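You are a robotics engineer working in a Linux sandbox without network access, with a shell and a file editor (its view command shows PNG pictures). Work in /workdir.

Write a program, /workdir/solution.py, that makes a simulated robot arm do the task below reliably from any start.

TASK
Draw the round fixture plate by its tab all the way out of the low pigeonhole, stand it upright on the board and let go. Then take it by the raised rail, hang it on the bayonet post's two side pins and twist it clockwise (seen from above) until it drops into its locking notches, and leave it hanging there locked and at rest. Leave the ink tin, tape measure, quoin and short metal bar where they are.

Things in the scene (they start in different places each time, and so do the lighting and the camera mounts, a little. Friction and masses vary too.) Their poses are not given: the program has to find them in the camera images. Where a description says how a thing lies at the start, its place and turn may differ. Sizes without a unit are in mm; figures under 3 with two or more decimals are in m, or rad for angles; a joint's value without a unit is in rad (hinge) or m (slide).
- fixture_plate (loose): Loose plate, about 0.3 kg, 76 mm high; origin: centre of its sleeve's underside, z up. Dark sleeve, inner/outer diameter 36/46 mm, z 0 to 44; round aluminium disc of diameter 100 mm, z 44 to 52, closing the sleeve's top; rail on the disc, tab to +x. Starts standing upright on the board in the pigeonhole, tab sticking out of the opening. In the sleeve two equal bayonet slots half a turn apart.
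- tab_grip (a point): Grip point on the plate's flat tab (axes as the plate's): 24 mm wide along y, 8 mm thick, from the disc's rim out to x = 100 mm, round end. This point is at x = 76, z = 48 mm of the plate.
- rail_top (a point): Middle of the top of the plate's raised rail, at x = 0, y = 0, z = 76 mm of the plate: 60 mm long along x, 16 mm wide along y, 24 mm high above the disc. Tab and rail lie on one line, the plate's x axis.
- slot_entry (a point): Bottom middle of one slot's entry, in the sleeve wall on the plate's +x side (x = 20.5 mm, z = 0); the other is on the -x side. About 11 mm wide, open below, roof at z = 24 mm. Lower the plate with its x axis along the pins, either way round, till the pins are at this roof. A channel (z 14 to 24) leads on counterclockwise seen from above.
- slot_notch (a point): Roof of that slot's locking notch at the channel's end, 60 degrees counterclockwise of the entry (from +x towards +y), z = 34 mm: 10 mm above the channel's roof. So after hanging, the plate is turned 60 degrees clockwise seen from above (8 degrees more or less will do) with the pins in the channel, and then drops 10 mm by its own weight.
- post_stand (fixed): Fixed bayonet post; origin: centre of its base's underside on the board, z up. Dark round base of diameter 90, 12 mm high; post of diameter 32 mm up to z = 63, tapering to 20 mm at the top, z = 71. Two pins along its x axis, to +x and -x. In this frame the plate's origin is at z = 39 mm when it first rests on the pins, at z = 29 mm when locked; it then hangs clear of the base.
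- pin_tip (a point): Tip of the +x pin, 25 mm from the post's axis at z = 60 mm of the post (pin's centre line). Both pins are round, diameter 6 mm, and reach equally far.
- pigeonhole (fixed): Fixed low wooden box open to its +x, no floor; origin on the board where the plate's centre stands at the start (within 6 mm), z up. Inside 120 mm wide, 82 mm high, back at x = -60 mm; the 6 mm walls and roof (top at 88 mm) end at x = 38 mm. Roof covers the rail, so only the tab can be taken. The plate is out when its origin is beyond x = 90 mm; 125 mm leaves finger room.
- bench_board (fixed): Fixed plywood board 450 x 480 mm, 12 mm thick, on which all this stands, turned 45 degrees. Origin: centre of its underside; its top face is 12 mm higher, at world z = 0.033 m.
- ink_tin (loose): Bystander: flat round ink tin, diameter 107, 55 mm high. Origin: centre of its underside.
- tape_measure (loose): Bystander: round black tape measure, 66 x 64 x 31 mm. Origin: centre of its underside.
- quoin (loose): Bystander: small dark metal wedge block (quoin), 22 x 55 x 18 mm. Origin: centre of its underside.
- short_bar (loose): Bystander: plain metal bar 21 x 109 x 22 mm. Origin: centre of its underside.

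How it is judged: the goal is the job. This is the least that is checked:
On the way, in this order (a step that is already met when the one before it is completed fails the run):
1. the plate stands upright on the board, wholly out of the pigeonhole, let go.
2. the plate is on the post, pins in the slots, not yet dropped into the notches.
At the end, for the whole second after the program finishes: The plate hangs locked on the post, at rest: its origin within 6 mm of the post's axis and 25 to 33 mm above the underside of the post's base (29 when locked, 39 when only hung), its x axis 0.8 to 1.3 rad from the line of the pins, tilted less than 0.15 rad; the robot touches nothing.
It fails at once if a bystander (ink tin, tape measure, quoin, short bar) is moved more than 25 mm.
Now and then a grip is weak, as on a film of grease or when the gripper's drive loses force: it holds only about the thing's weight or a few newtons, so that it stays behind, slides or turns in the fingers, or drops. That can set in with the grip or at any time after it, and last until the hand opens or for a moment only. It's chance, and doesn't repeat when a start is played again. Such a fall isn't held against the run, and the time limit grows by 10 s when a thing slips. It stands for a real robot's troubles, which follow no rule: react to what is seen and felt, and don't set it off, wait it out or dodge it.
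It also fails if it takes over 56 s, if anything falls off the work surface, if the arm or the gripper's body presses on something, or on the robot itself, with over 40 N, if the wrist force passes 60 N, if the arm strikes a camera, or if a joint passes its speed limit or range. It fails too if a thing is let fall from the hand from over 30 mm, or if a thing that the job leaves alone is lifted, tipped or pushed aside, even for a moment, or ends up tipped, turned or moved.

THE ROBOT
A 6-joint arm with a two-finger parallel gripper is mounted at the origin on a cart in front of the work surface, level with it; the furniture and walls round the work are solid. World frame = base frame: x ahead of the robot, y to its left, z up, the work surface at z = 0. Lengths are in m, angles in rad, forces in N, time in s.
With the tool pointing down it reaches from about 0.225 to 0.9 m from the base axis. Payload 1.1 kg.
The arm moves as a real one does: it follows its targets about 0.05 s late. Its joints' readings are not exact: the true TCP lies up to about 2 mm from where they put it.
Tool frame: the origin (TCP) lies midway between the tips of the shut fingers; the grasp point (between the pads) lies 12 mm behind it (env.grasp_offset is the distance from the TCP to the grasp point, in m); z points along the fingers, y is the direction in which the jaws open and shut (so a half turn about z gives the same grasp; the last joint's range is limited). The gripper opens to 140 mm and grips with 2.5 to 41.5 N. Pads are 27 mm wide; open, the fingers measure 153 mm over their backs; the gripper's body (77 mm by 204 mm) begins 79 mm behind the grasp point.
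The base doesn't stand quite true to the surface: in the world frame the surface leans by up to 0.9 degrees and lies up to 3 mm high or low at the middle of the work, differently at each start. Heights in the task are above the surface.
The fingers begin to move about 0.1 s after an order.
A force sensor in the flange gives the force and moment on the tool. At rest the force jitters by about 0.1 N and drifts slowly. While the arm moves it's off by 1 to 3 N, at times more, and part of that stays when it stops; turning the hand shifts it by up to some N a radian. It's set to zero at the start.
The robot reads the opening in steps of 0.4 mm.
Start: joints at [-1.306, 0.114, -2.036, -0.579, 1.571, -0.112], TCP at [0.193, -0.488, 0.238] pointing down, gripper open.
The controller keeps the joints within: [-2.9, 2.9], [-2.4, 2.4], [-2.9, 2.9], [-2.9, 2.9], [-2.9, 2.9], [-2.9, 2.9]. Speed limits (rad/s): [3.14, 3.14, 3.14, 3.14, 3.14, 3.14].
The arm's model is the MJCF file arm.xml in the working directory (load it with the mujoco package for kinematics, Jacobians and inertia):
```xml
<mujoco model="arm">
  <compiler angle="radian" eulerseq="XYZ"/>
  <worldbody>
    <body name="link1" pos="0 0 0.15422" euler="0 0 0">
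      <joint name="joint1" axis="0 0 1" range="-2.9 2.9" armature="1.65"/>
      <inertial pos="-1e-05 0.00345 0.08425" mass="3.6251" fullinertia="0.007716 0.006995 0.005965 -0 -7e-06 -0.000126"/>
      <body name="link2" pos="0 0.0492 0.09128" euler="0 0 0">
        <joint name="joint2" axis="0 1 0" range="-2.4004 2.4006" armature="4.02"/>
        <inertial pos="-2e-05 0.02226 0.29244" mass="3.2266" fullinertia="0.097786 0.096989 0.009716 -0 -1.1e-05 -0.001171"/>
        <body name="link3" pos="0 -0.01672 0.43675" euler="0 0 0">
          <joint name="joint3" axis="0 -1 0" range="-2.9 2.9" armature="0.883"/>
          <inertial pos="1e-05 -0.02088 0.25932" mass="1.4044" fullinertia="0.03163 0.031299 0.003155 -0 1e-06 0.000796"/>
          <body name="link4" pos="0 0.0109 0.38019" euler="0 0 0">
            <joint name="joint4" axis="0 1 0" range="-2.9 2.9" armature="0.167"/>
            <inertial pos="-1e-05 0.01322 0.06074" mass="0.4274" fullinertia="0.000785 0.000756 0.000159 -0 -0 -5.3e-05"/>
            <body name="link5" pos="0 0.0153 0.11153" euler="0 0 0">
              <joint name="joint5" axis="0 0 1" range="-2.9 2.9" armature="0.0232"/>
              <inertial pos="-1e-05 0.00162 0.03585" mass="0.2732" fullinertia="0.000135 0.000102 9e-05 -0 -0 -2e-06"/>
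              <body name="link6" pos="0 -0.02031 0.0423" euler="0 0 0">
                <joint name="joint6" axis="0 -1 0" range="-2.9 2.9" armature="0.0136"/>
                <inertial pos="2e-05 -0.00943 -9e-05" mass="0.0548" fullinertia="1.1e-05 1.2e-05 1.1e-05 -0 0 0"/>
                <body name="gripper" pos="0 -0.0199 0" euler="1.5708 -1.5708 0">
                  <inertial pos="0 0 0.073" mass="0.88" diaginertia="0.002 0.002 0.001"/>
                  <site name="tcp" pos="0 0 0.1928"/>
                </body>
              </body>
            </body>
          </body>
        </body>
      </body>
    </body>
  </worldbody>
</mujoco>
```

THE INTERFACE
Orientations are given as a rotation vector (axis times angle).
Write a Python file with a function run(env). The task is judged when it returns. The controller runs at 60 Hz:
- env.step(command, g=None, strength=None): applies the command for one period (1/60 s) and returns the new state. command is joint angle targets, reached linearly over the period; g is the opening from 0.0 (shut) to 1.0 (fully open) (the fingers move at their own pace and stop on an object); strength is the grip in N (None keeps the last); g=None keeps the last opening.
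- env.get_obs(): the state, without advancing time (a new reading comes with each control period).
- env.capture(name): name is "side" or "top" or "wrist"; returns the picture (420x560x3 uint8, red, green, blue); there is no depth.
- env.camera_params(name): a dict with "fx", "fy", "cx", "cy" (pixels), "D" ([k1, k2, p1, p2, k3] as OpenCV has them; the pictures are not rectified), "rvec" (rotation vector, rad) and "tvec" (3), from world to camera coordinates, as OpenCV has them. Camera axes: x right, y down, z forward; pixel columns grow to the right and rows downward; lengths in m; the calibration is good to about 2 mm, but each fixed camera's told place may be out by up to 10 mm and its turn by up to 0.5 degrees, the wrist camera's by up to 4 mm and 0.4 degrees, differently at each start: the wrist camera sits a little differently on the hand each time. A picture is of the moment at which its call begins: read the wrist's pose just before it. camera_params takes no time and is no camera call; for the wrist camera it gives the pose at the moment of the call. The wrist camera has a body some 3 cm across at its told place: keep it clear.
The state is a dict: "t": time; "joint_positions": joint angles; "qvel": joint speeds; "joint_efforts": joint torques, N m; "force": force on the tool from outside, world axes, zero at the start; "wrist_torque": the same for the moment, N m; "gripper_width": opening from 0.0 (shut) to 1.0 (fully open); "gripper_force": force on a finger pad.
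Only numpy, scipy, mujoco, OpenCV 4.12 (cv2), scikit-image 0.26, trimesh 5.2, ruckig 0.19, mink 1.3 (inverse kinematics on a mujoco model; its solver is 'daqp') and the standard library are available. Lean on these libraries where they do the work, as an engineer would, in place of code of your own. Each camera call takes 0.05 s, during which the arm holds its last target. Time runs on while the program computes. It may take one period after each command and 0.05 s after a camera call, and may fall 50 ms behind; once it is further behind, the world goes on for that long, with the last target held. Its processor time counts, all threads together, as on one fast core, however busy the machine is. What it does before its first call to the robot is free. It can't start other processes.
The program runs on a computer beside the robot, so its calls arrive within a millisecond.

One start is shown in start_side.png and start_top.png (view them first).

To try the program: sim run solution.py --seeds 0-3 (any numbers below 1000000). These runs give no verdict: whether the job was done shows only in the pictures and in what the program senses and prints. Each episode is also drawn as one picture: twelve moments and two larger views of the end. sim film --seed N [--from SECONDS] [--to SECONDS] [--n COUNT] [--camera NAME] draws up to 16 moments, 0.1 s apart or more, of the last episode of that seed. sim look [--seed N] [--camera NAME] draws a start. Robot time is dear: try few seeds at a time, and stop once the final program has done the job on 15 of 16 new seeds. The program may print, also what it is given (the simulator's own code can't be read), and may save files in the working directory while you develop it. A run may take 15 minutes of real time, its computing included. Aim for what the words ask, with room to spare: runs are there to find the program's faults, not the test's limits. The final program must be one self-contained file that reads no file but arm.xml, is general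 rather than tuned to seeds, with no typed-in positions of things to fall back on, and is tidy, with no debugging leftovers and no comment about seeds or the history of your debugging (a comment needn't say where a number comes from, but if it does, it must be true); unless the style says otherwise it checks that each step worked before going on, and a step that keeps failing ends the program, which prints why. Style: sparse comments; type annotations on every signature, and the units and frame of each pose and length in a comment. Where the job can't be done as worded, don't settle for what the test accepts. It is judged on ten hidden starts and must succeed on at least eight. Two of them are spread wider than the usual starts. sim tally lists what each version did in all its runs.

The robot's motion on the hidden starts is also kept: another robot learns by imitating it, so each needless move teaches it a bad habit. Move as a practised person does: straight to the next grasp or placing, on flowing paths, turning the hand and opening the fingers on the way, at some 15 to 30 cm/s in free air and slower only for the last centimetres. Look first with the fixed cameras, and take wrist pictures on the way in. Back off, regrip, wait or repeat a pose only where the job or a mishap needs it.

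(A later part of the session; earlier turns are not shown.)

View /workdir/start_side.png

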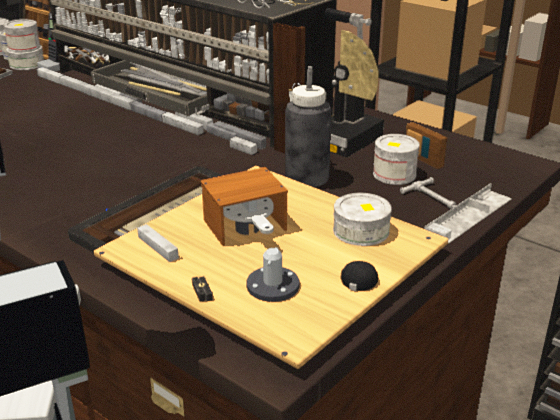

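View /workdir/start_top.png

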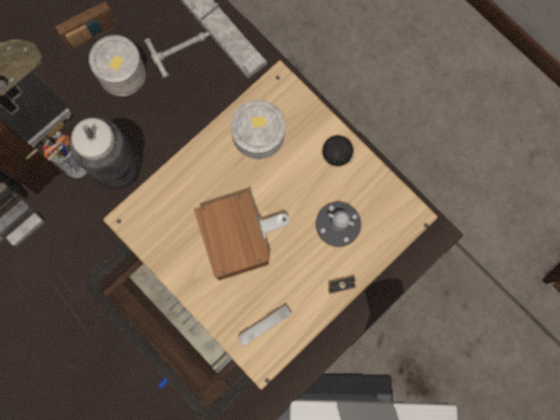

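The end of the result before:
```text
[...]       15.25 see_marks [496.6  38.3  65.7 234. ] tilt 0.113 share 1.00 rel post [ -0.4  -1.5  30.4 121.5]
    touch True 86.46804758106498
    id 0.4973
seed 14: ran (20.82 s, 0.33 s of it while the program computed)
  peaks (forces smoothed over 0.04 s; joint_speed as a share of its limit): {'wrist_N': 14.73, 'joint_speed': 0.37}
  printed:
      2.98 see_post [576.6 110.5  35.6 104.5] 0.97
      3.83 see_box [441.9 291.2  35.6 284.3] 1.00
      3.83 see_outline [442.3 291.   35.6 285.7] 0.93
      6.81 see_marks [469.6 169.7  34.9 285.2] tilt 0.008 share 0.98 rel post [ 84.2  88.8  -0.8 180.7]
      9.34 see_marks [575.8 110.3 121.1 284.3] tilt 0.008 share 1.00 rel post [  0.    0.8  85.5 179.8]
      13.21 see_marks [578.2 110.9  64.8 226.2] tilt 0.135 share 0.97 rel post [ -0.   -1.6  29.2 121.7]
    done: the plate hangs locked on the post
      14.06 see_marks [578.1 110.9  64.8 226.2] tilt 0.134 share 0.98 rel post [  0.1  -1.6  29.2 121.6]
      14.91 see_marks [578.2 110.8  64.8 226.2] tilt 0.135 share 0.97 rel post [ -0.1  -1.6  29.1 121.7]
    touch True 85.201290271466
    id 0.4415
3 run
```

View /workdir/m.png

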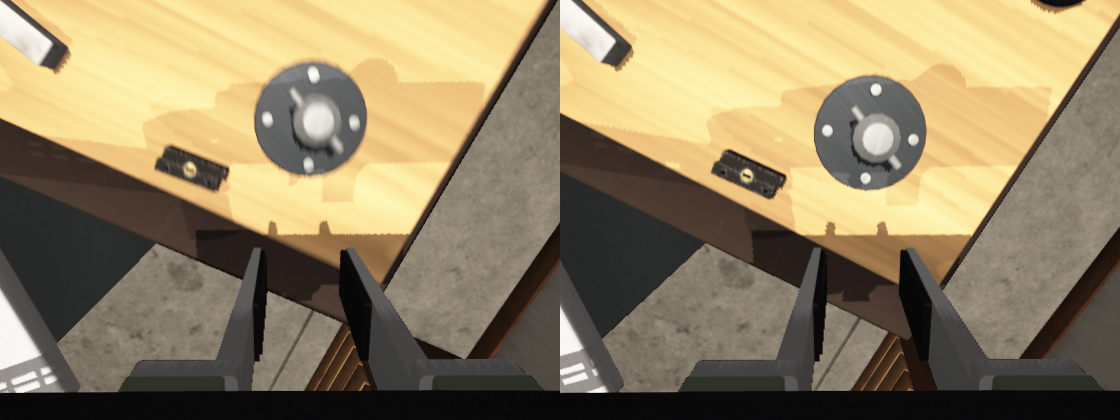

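```bash
cd /workdir; cat > t8.py <<'E'
exec(open('lib.py').read())
_f=fit; last={}
def fit(*a):
    r=_f(*a); last['r']=r[0]; return r
def lean(): s=last['r']; return (turn(s[3])@np.r_[s[4:],0])[:2]
np.set_printoptions(precision=3)
for f in sorted(glob.glob('d/r_*.pk')):
    d,sc,V=load(f[4:-3])
    v=[v for v in V[3:] if v.hand[2]<.09][0]; g=compose(v.hand,(.076,0,-.04,np.pi)); see_plate(v,sc,g,.02,.14); a=lean()
    see_plate(V[-1],sc,compose(V[-1].hand,(0,0,-.118,np.pi)),.02,.14); b=lean()
    print(f,'on board',a,'end',np.hypot(*b).round(3),'rel. board, post frame',(b-a)@turn(sc.post[3])[:2,:2])
np.set_printoptions(precision=1)
for i,t0 in (('0.4415',11.7),):
    d,sc,V=load(i); R=turn(sc.post[3])
    for l,n in d['log'][::3]:
        if t0<l[0]<t0+1.2: print('%.2f'%l[0],(l[1:4]-sc.post[:3])@R*1e3,(l[5:8]-sc.post[:3])@R*1e3,l[9:12]@R,l[12:15]@R*10,l[15:17],n[:3])
E
python3 t8.py; sim film --seed 14 --from 12.3 --to 13.0 --n 8 --camera wrist
```

```text
d/r_0.4058.pk on board [ 0.009 -0.003] end 0.136 rel. board, post frame [-0.129  0.   ]
d/r_0.4415.pk on board [-0.007 -0.004] end 0.135 rel. board, post frame [-0.132 -0.   ]
d/r_0.4433.pk on board [-0.023 -0.008] end 0.134 rel. board, post frame [-0.132 -0.011]
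d/r_0.4444.pk on board [-0.013 -0.004] end 0.114 rel. board, post frame [-0.123 -0.   ]
d/r_0.4857.pk on board [-0.005  0.005] end 0.112 rel. board, post frame [-0.118  0.   ]
d/r_0.4973.pk on board [-0.011  0.013] end 0.113 rel. board, post frame [-0.129 -0.002]
d/r_0.5138.pk on board [-0.009  0.006] end 0.123 rel. board, post frame [-0.115  0.001]
d/r_0.5265.pk on board [-0.009  0.012] end 0.132 rel. board, post frame [-0.129  0.002]
11.74 [-0.1 -1.2 95.6] [ 0.2 -0.1 94.1] [ 0.2 -1.  -2.7] [-0.2 -0.1 -0.4] [15.7 40. ] ['follow', 'twist', 'hang_and_lock']
11.79 [-0.1 -1.2 95.6] [ 0.2 -0.1 94.1] [-0.3 -1.2 -3.1] [-0.3 -0.1 -0.3] [15.7 40. ] ['follow', 'twist', 'hang_and_lock']
11.84 [-0.1 -1.2 95.6] [ 0.2 -0.1 94.1] [ 0.6 -1.3 -3.7] [-0.2 -0.  -0.4] [15.7 40. ] ['follow', 'twist', 'hang_and_lock']
11.89 [-0.1 -1.2 95.6] [ 0.2 -0.1 94.1] [ 0.8 -1.4 -2.9] [-0.2 -0.2 -0.4] [15.7 40. ] ['follow', 'twist', 'hang_and_lock']
11.94 [-0.1 -1.2 95.5] [ 0.2 -0.1 94.1] [ 0.8 -0.7 -3.4] [-0.2 -0.1 -0.2] [15.7 40. ] ['follow', 'sink', 'twist']
11.99 [-0.1 -1.3 95.1] [ 0.1 -0.2 94.2] [ 0.4 -0.9 -3.2] [-0.3 -0.  -0.2] [15.7 40. ] ['follow', 'sink', 'twist']
12.04 [-0.1 -1.7 94. ] [ 0.1 -0.5 94.4] [ 0.7 -1.  -2.9] [-0.2 -0.1 -0.3] [15.7 40. ] ['follow', 'sink', 'twist']
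12.09 [-0.1 -2.3 92.3] [-0.  -1.1 93.9] [ 0.7 -0.7 -2.5] [-0.1 -0.1 -0.3] [15.7 40. ] ['follow', 'sink', 'twist']
12.14 [-0.1 -2.9 90.5] [-0.  -1.7 92.5] [ 1.7  1.9 -1.7] [ 7.4 -1.5 -0.2] [15.7 40. ] ['follow', 'sink', 'twist']
12.19 [-0.1 -3.5 88.7] [ 0.1 -1.8 90. ] [ 1.3  2.7 -2.6] [ 9.3 -0.8 -0.2] [15.7 40. ] ['follow', 'sink', 'lower']
12.24 [-0.1 -3.9 87.1] [ 0.  -1.8 87.5] [ 2.2  4.6 -2.1] [13.8 -0.8 -0.3] [15.7 40. ] ['follow', 'sink', 'lower']
12.29 [-0.1 -4.1 86. ] [ 0.  -1.9 85.4] [ 0.5  5.6 -1.3] [16.7 -1.1 -0.2] [15.7 40. ] ['follow', 'sink', 'lower']
12.34 [-0.1 -4.  85.3] [ 0.1 -1.9 83.9] [ 1.1  5.9 -1.7] [15.9 -0.8 -0.1] [15.7 40. ] ['follow', 'sink', 'lower']
12.39 [ 0.  -2.  83.6] [ 0.1 -2.  83.5] [ 2.2 12.5  9.1] [32.8 -3.1 -0.3] [15.7 40. ] ['wait', 'release', 'hang_and_lock']
12.44 [ 0.  -2.  83.6] [ 0.1 -1.9 83.5] [ 1.6  9.9 10.3] [26.5 -2.1 -0.2] [15.7 40. ] ['wait', 'release', 'hang_and_lock']
12.49 [ 0.  -2.  83.6] [ 0.1 -2.  83.6] [ 1.1 -0.9 -1.4] [ 0.5 -0.3 -0.3] [16.8  0. ] ['wait', 'release', 'hang_and_lock']
12.54 [ 0.  -2.  83.6] [-0.  -2.9 84.2] [ 0.3 -1.6 -0.3] [-0.2 -0.2 -0.3] [23.2  0. ] ['wait', 'release', 'hang_and_lock']
12.59 [ 0.  -2.  83.6] [-0.  -3.1 84.4] [ 0.7 -1.7 -0.4] [-0.1 -0.2 -0.2] [31.8  0. ] ['wait', 'release', 'hang_and_lock']
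12.64 [ 0.  -2.  83.6] [-0.  -3.1 84.4] [ 0.6 -1.7 -0.3] [-0.1 -0.2 -0.3] [35.9  0. ] ['follow', 'move', 'hang_and_lock']
12.69 [ 0.  -2.  84.4] [-0.  -3.1 84.4] [ 0.4 -1.3 -0.2] [ 0.  -0.2 -0.3] [37.4  0. ] ['follow', 'move', 'hang_and_lock']
12.74 [ 0.  -2.  87.3] [ 0.1 -2.6 84.5] [ 1.1 -1.7 -1. ] [-0.1 -0.1 -0.4] [37.8  0. ] ['follow', 'move', 'hang_and_lock']
12.79 [ 0. -2. 93.] [ 0.2 -1.7 86.1] [ 1.8 -0.7 -1.1] [-0.  -0.  -0.2] [37.8  0. ] ['follow', 'move', 'hang_and_lock']
12.84 [  0.   -2.  101.1] [ 0.4 -0.9 91. ] [ 0.9 -1.2 -1.6] [ 0.  -0.1 -0.2] [38.1  0. ] ['follow', 'move', 'hang_and_lock']
12.89 [  0.   -2.  110.4] [ 0.4 -1.  99.3] [ 1.4 -1.8 -1. ] [-0.  -0.1 -0.3] [38.1  0. ] ['follow', 'move', 'hang_and_lock']
picture: /workdir/pics/part_1_14.png
```

View /workdir/pics/part_1_14.png

```bash
cd /workdir; sed -n '/^# -* the job/,$p' p4.py
```

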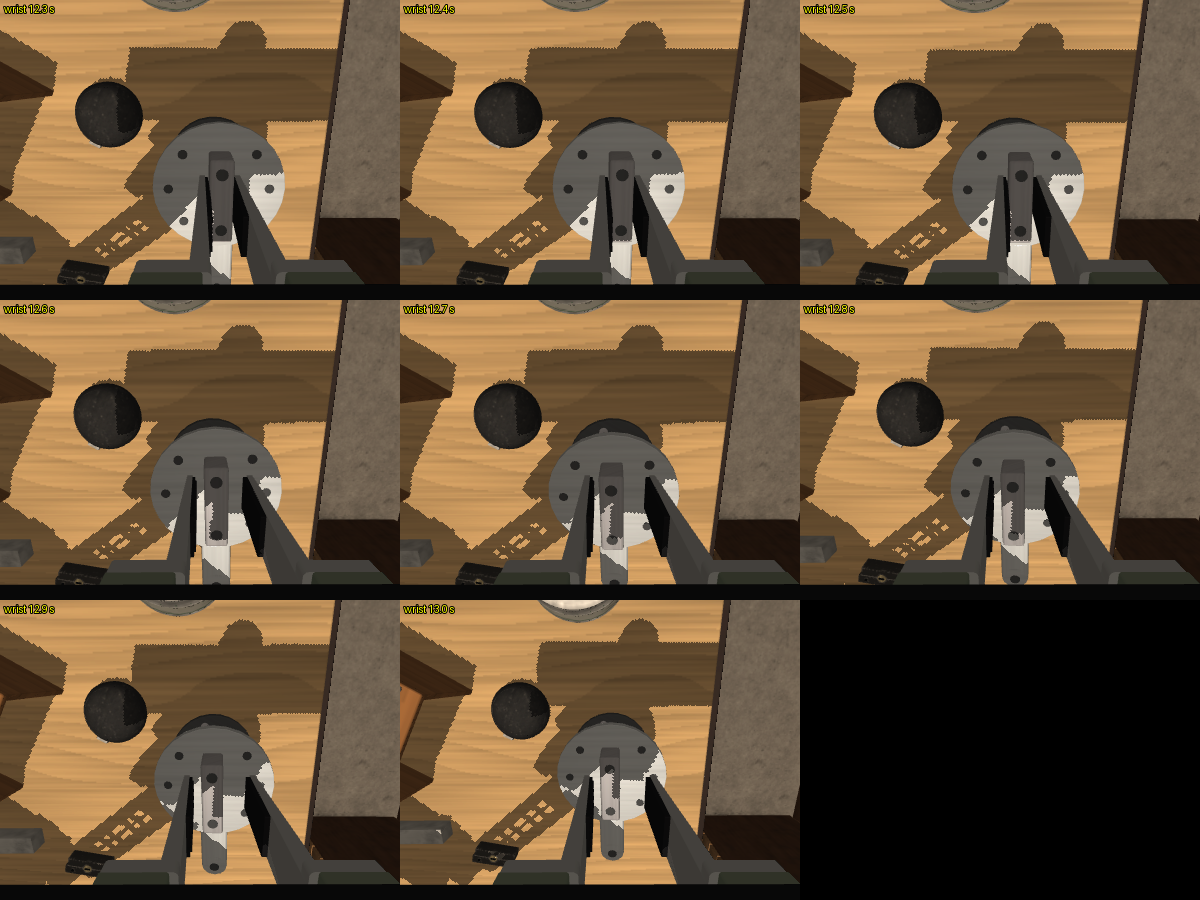

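```text
# ---------------------------------------------------------------- the job

TAB_WIDTH, RAIL_WIDTH, OPENING = 0.024, 0.016, 0.038  # m
# The TCP in the plate frame (m, m, m, rad); the half turn puts the wrist camera over the disc.
ON_TAB = (TAB_GRIP_X, 0.0, 0.040, np.pi)
ON_RAIL = (0.0, 0.0, DISC_TOP + 0.003, np.pi)
TWIST = np.radians(60)
TRIES = 4


def hand_pose(thing: Pose, offset: Sequence[float], yaw: float, period: float = np.pi) -> Pose:
    """World pose of the TCP at an offset in a thing's frame, turned as near `yaw` as it can be."""
    pose = compose(thing, offset)
    pose[3] = yaw + wrap(pose[3] - yaw, period)
    if not Arm.can_turn_to(pose):
        pose[3] -= np.sign(pose[3]) * np.pi
    return pose


def seen(arm: Arm, name: str, see: Callable[[View], Pose | None], view: View) -> Pose:
    """A thing's pose from the view or, failing that, from new ones a little higher."""
    for _ in range(TRIES):
        if (pose := see(view)) is not None:
            return pose
        arm.brake()
        arm.move(compose(arm.goal, (-0.01, 0.015, 0.015, 0)), 0.15)
        view = arm.look()
    raise Failure(f"cannot make out the {name} with the wrist camera")


def look_in_passing(arm: Arm, pose: Pose, onward: Pose) -> View:
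    """Ease off at the pose on the way to the next, so that the picture is not blurred."""
    ahead = (onward - pose) / np.linalg.norm((onward - pose)[:3])
    distance = np.linalg.norm((pose - arm.goal)[:3])
    arm.move(pose - 0.012 * ahead, min(0.3, 0.1 + 1.5 * distance), flow=True)
    arm.move(pose + 0.022 * ahead, 0.1, flow=True)
    return arm.look()


def fly_in(arm: Arm, scene: Scene) -> None:
    """Pass over the post to the tab, and make the scene's poses exact on the way."""
    rough_post, rough_box = scene.post, scene.box
    over_tab = up(hand_pose(rough_box, ON_TAB, np.pi / 2, 2 * np.pi), 0.04)
    before_tab = compose(over_tab, (-0.042, 0, 0.038, 0))
    before_post = compose(np.append(rough_post[:3], over_tab[3]), (-0.055, 0, 0.135, 0))
    arm.opening = OPENING

    view = look_in_passing(arm, before_post, before_tab)
    scene.post = seen(arm, "post", lambda v: see_post(v, rough_post), view)
    shift = (scene.post - rough_post) * (1, 1, 0, 0)  # the top camera's error

    view = look_in_passing(arm, before_tab + shift, over_tab + shift)
    scene.box = seen(arm, "pigeonhole", lambda v: see_box(v, rough_box + shift), view)
    shift = (shift + (scene.box - rough_box) * (1, 1, 0, 0)) / 2
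    scene.board = scene.board + shift
    for thing in scene.bystanders:
        thing.pose = thing.pose + shift
    scene.plate = seen(arm, "tab", lambda v: see_plate(v, scene, scene.box, 0.008, 0.14), view)


def find_plate_again(arm: Arm, scene: Scene, near: Pose) -> None:
    """After a mishap: rise and look for the plate, on the board round `near` or on the post."""
    def search(view: View) -> Pose | None:
        guess = np.array([near[0], near[1], scene.box[2], near[3]])
        plate = see_plate(view, scene, guess, 0.12, np.pi)
        for height in (HUNG_Z, POST_TOP):
            if plate is None and np.linalg.norm(near[:2] - scene.post[:2]) < 0.1:
                plate = see_plate(view, scene, up(scene.post, height - 0.005), 0.02, np.pi)
        return plate

    above = compose(np.array([near[0], near[1], scene.box[2], arm.goal[3]]), (-0.02, 0, 0.18, 0))
    arm.move(up(arm.goal, max(above[2] - 0.02 - arm.goal[2], 0)), 0.25, flow=True)
    arm.opening = 0.1
    arm.move(above, 0.25)
    arm.wait(0.6, lambda: arm.width > 0.095)
    scene.plate = seen(arm, "plate standing upright", search, arm.look())
    arm.opening = OPENING


def check_plate(arm: Arm, scene: Scene, guess: Pose) -> None:
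    """Find the plate that has just been let go."""
    if (plate := see_plate(arm.look(), scene, guess, 0.04, 0.21)) is not None:
        scene.plate = plate
    else:
        find_plate_again(arm, scene, guess)


def reach(arm: Arm, grasp: Pose, hover: float) -> None:
    """Come down on a grasp pose from `hover` m above it."""
    arm.move(up(grasp, hover), 0.2, flow=True)
    if arm.width > OPENING + 0.004:
        arm.wait(0.8, lambda: arm.width < OPENING + 0.004)
    arm.tare()
    if arm.lower(grasp[2], 0.1, force=8.0):
        arm.move(up(arm.goal, 0.002), 0.05)


def set_down(arm: Arm, z: float) -> None:
    """Stand the plate on the board, which it should touch with the TCP at world height z (m)."""
    arm.tare()
    arm.lower(z - 0.003, 0.02, force=3.0)
    arm.release(OPENING)


def is_out(scene: Scene) -> bool:
    place = relative(scene.box, scene.plate)[:2]
    return place[0] > 0.096 and Room(scene).to_lift(place) > 0.002


def draw_out(arm: Arm, scene: Scene) -> None:
    """Draw the plate out by its tab, stand it on the board and let go."""
    for _ in range(TRIES):
        grasp = hand_pose(scene.plate, ON_TAB, arm.goal[3])
        reach(arm, grasp, 0.04)
        arm.opening = 0.0
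        arm.tick()
        path = plan_draw(scene)  # while the fingers shut
        offset = relative(scene.plate, grasp)
        if arm.grip(TAB_WIDTH):
            arm.move(up(grasp, 0.002), 0.05, flow=True)
            arm.tare()
            arm.yielding = True
            poses = np.array([up(compose(pose, offset), 0.002) for pose in path])
            poses[:, 3] += grasp[3] - poses[0, 3]
            arm.head(poses, 0.12, spin=1.0)
            if not arm.follow(lambda: not arm.holds(TAB_WIDTH)):
                print("the tab slipped or the plate caught")
                arm.brake()
            set_down(arm, grasp[2])
        else:
            arm.release(OPENING)
        guess = compose(arm.pose, relative(grasp, scene.plate))
        guess[2] = scene.plate[2]
        check_plate(arm, scene, guess)
        if is_out(scene):
            return
    raise Failure("the plate does not come out of the pigeonhole")


def hanging_yaw(scene: Scene, grasp: Pose) -> float:
    """The nearest world yaw of the hand that lines the slots up with the pins and lets it twist."""
    first = wrap(scene.post[3] - grasp[3], np.pi)
    centre = relative(scene.box, scene.post)[:2]

    def cost(change: float) -> float:
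        ends = [np.append(scene.post[:3], grasp[3] + change - t) for t in (0, TWIST + 0.1)]
        tab = scene.plate[3] + change - scene.box[3] - np.linspace(0, TWIST, 8)
        gap = ROOF(centre + 0.088 * np.column_stack([np.cos(tab), np.sin(tab)])).min() - TAB_HALF
        return abs(change) + 10 * (gap < 0.008) + 20 * (not all(map(Arm.can_turn_to, ends)))

    return grasp[3] + min((first, first - np.pi, first + np.pi), key=cost)


def is_hung(scene: Scene) -> bool:
    x, y, z, _ = relative(scene.post, scene.plate)
    return np.hypot(x, y) < 0.010 and z < HUNG_Z + 0.008


def is_locked(scene: Scene) -> bool:
    _, _, z, yaw = relative(scene.post, scene.plate)
    return is_hung(scene) and z < LOCKED_Z + 0.006 and abs(wrap(yaw + TWIST, np.pi)) < 0.16


class Carry:
    """The plate while the hand holds it by the rail."""

    def __init__(self, arm: Arm, scene: Scene) -> None:
        self.arm, self.scene = arm, scene
        self.grasp = hand_pose(scene.plate, ON_RAIL, arm.goal[3])
        self.offset = relative(self.grasp, scene.plate)  # the plate in the frame of the hand's pose

    @property
    def plate(self) -> Pose:
        return compose(self.arm.pose, self.offset)

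    def level(self, height: float) -> float:
        """World z (m) of the TCP with the plate's origin at `height` (m, post frame)."""
        return self.scene.post[2] + height - self.offset[2]

    def lost(self) -> bool:
        return not self.arm.holds(RAIL_WIDTH)

    def loose(self) -> bool:
        return self.lost() or self.arm.state["gripper_force"] < GRIP / 3

    def insist(self) -> None:
        if self.lost():
            raise Mishap("the rail is not between the fingers")

    def sits_level(self) -> bool:
        """Measure how the plate sits in the fingers."""
        hand, guess = self.arm.pose, self.plate
        found = see_marks(self.arm.look(), up(guess, -0.004), (0.012, 0.0, 0.016, 0.35, 0.0))
        if found is None:
            return False
        self.offset[[0, 2]] = relative(hand, found[0])[[0, 2]]
        return found[1] < 0.06

    def take(self) -> None:
        arm = self.arm
        if (rise := self.grasp[2] + 0.018 - arm.goal[2]) > 0:
            arm.move(up(arm.goal, rise), 0.15, flow=True)
        far = np.linalg.norm(relative(self.grasp, arm.goal)[[1, 3]] * (1, 0.04)) > 0.007
        reach(arm, self.grasp, 0.05 if far else 0.018)
        arm.grip(RAIL_WIDTH)
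        self.insist()

    def put_back(self, why: str) -> NoReturn:
        """Stand the plate on the board, to take a new grip."""
        arm = self.arm
        self.insist()
        if self.plate[2] - self.scene.post[2] > POST_TOP - 0.025:
            place = free_place(self.scene, compose(arm.goal, self.offset))
            arm.move(arm.goal + (place - compose(arm.goal, self.offset)), 0.2, self.lost, flow=True)
            self.insist()
        floor = self.scene.post[2] - self.offset[2]
        arm.tare()
        if not arm.lower(floor + 0.022, 0.15, flow=True):
            arm.lower(floor - 0.006, 0.04)
        raise Mishap(why)

    def bring_over_post(self) -> None:
        arm = self.arm
        over = np.append(self.scene.post[:2],
                         (self.level(POST_TOP + 0.014), hanging_yaw(self.scene, self.grasp)))
        arm.tare()

        def trouble() -> bool:
            return self.loose() or np.linalg.norm(arm.load[:2]) > 12.0

        if not arm.move(up(self.grasp, over[2] - self.grasp[2]), 0.2, trouble, flow=True):
            self.put_back("the grip on the rail is weak")
        arm.head([over], 0.25)
        arm.follow(lambda: trouble() or len(arm.queue) <= 3)
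        if len(arm.queue) > 8 or np.linalg.norm((arm.goal - over)[:2]) > 0.003:
            arm.brake()
            self.put_back("the grip on the rail gave way")
        if not self.sits_level():
            self.put_back("the plate has turned in the fingers")

    def hang(self) -> None:
        """Lower the plate until the pins meet the roof of the slots' entries."""
        arm, post = self.arm, self.scene.post
        yaw = arm.goal[3]
        for swing in (0.0, 0.1, -0.1, 0.2, -0.2):
            hand = compose(np.array([post[0], post[1], arm.goal[2], yaw + swing]),
                           (-self.offset[0], 0, 0, 0))
            arm.move(hand, 0.05, flow=True)
            arm.tare()
            arm.yielding = True
            if not arm.lower(self.level(HUNG_Z + 0.006), 0.06, force=7.0, flow=True):
                arm.lower(self.level(HUNG_Z - 0.008), 0.022)
            self.insist()
            if arm.pose[2] > self.level(HUNG_Z + 0.005):
                self.sits_level()
            if arm.pose[2] < self.level(HUNG_Z + 0.006):
                return
            arm.move(up(arm.goal, 0.005), 0.06)
        arm.move(up(arm.goal, self.level(POST_TOP + 0.014) - arm.goal[2]), 0.15)
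        self.put_back("the slots do not take the pins")

    def twist(self) -> None:
        """Turn the plate with the pins free in the channels, and let it sink into the notches."""
        arm, post = self.arm, self.scene.post
        turned = wrap(post[3] - self.plate[3] - TWIST / 2, np.pi) + TWIST / 2
        hung = arm.goal[2]
        arm.move(up(arm.goal, 0.002), 0.03, flow=True)
        plate = compose(arm.goal, self.offset)
        hand = relative(plate, arm.goal)
        arm.yielding = True
        arm.head([compose(plate - (0, 0, 0, angle), hand)
                  for angle in np.linspace(0, TWIST - turned, 7)], 0.1, spin=1.2)
        if not arm.follow(lambda: abs(arm.load[5]) > 0.5):
            arm.halt()

        # The tab's weight rocks the plate about the pins, unless the sleeve already bears on the post.
        towards_tab = np.sign(np.sin(self.plate[3] - post[3])) * turn(post[3])[:2, 1]
        seat = np.append(arm.goal[:2] - 0.003 * towards_tab, (hung - 0.007, arm.goal[3]))
        arm.tare()
        if arm.sink(seat, 0.04, flow=True):
            raise Mishap("the plate does not sink into the notches")
        arm.lower(hung - 0.014, 0.015, force=4.0)


def hang_and_lock(arm: Arm, scene: Scene) -> None:
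    """Take the plate by its rail, hang it on the post, twist it and let go."""
    for _ in range(TRIES):
        carry = Carry(arm, scene)
        try:
            carry.take()
            if not is_hung(scene):
                carry.bring_over_post()
                carry.hang()
            carry.twist()
        except Mishap as mishap:
            print(f"{mishap}: trying again")
        guess = carry.plate
        dropped = carry.lost()
        arm.release(OPENING)
        if dropped:
            find_plate_again(arm, scene, guess)
        else:
            arm.move(up(arm.goal, 0.06), 0.2)
            check_plate(arm, scene, guess)
        if is_locked(scene):
            return
    raise Failure("the plate does not lock on the post")


def run(env: Any) -> None:
    arm = Arm(env)
    try:
        scene = survey(arm.picture("top"))
        arm.calibrate_camera()
        fly_in(arm, scene)
        draw_out(arm, scene)
        hang_and_lock(arm, scene)
        print("done: the plate hangs locked on the post")
    except Failure as failure:
        print(f"stopped: {failure}")
```

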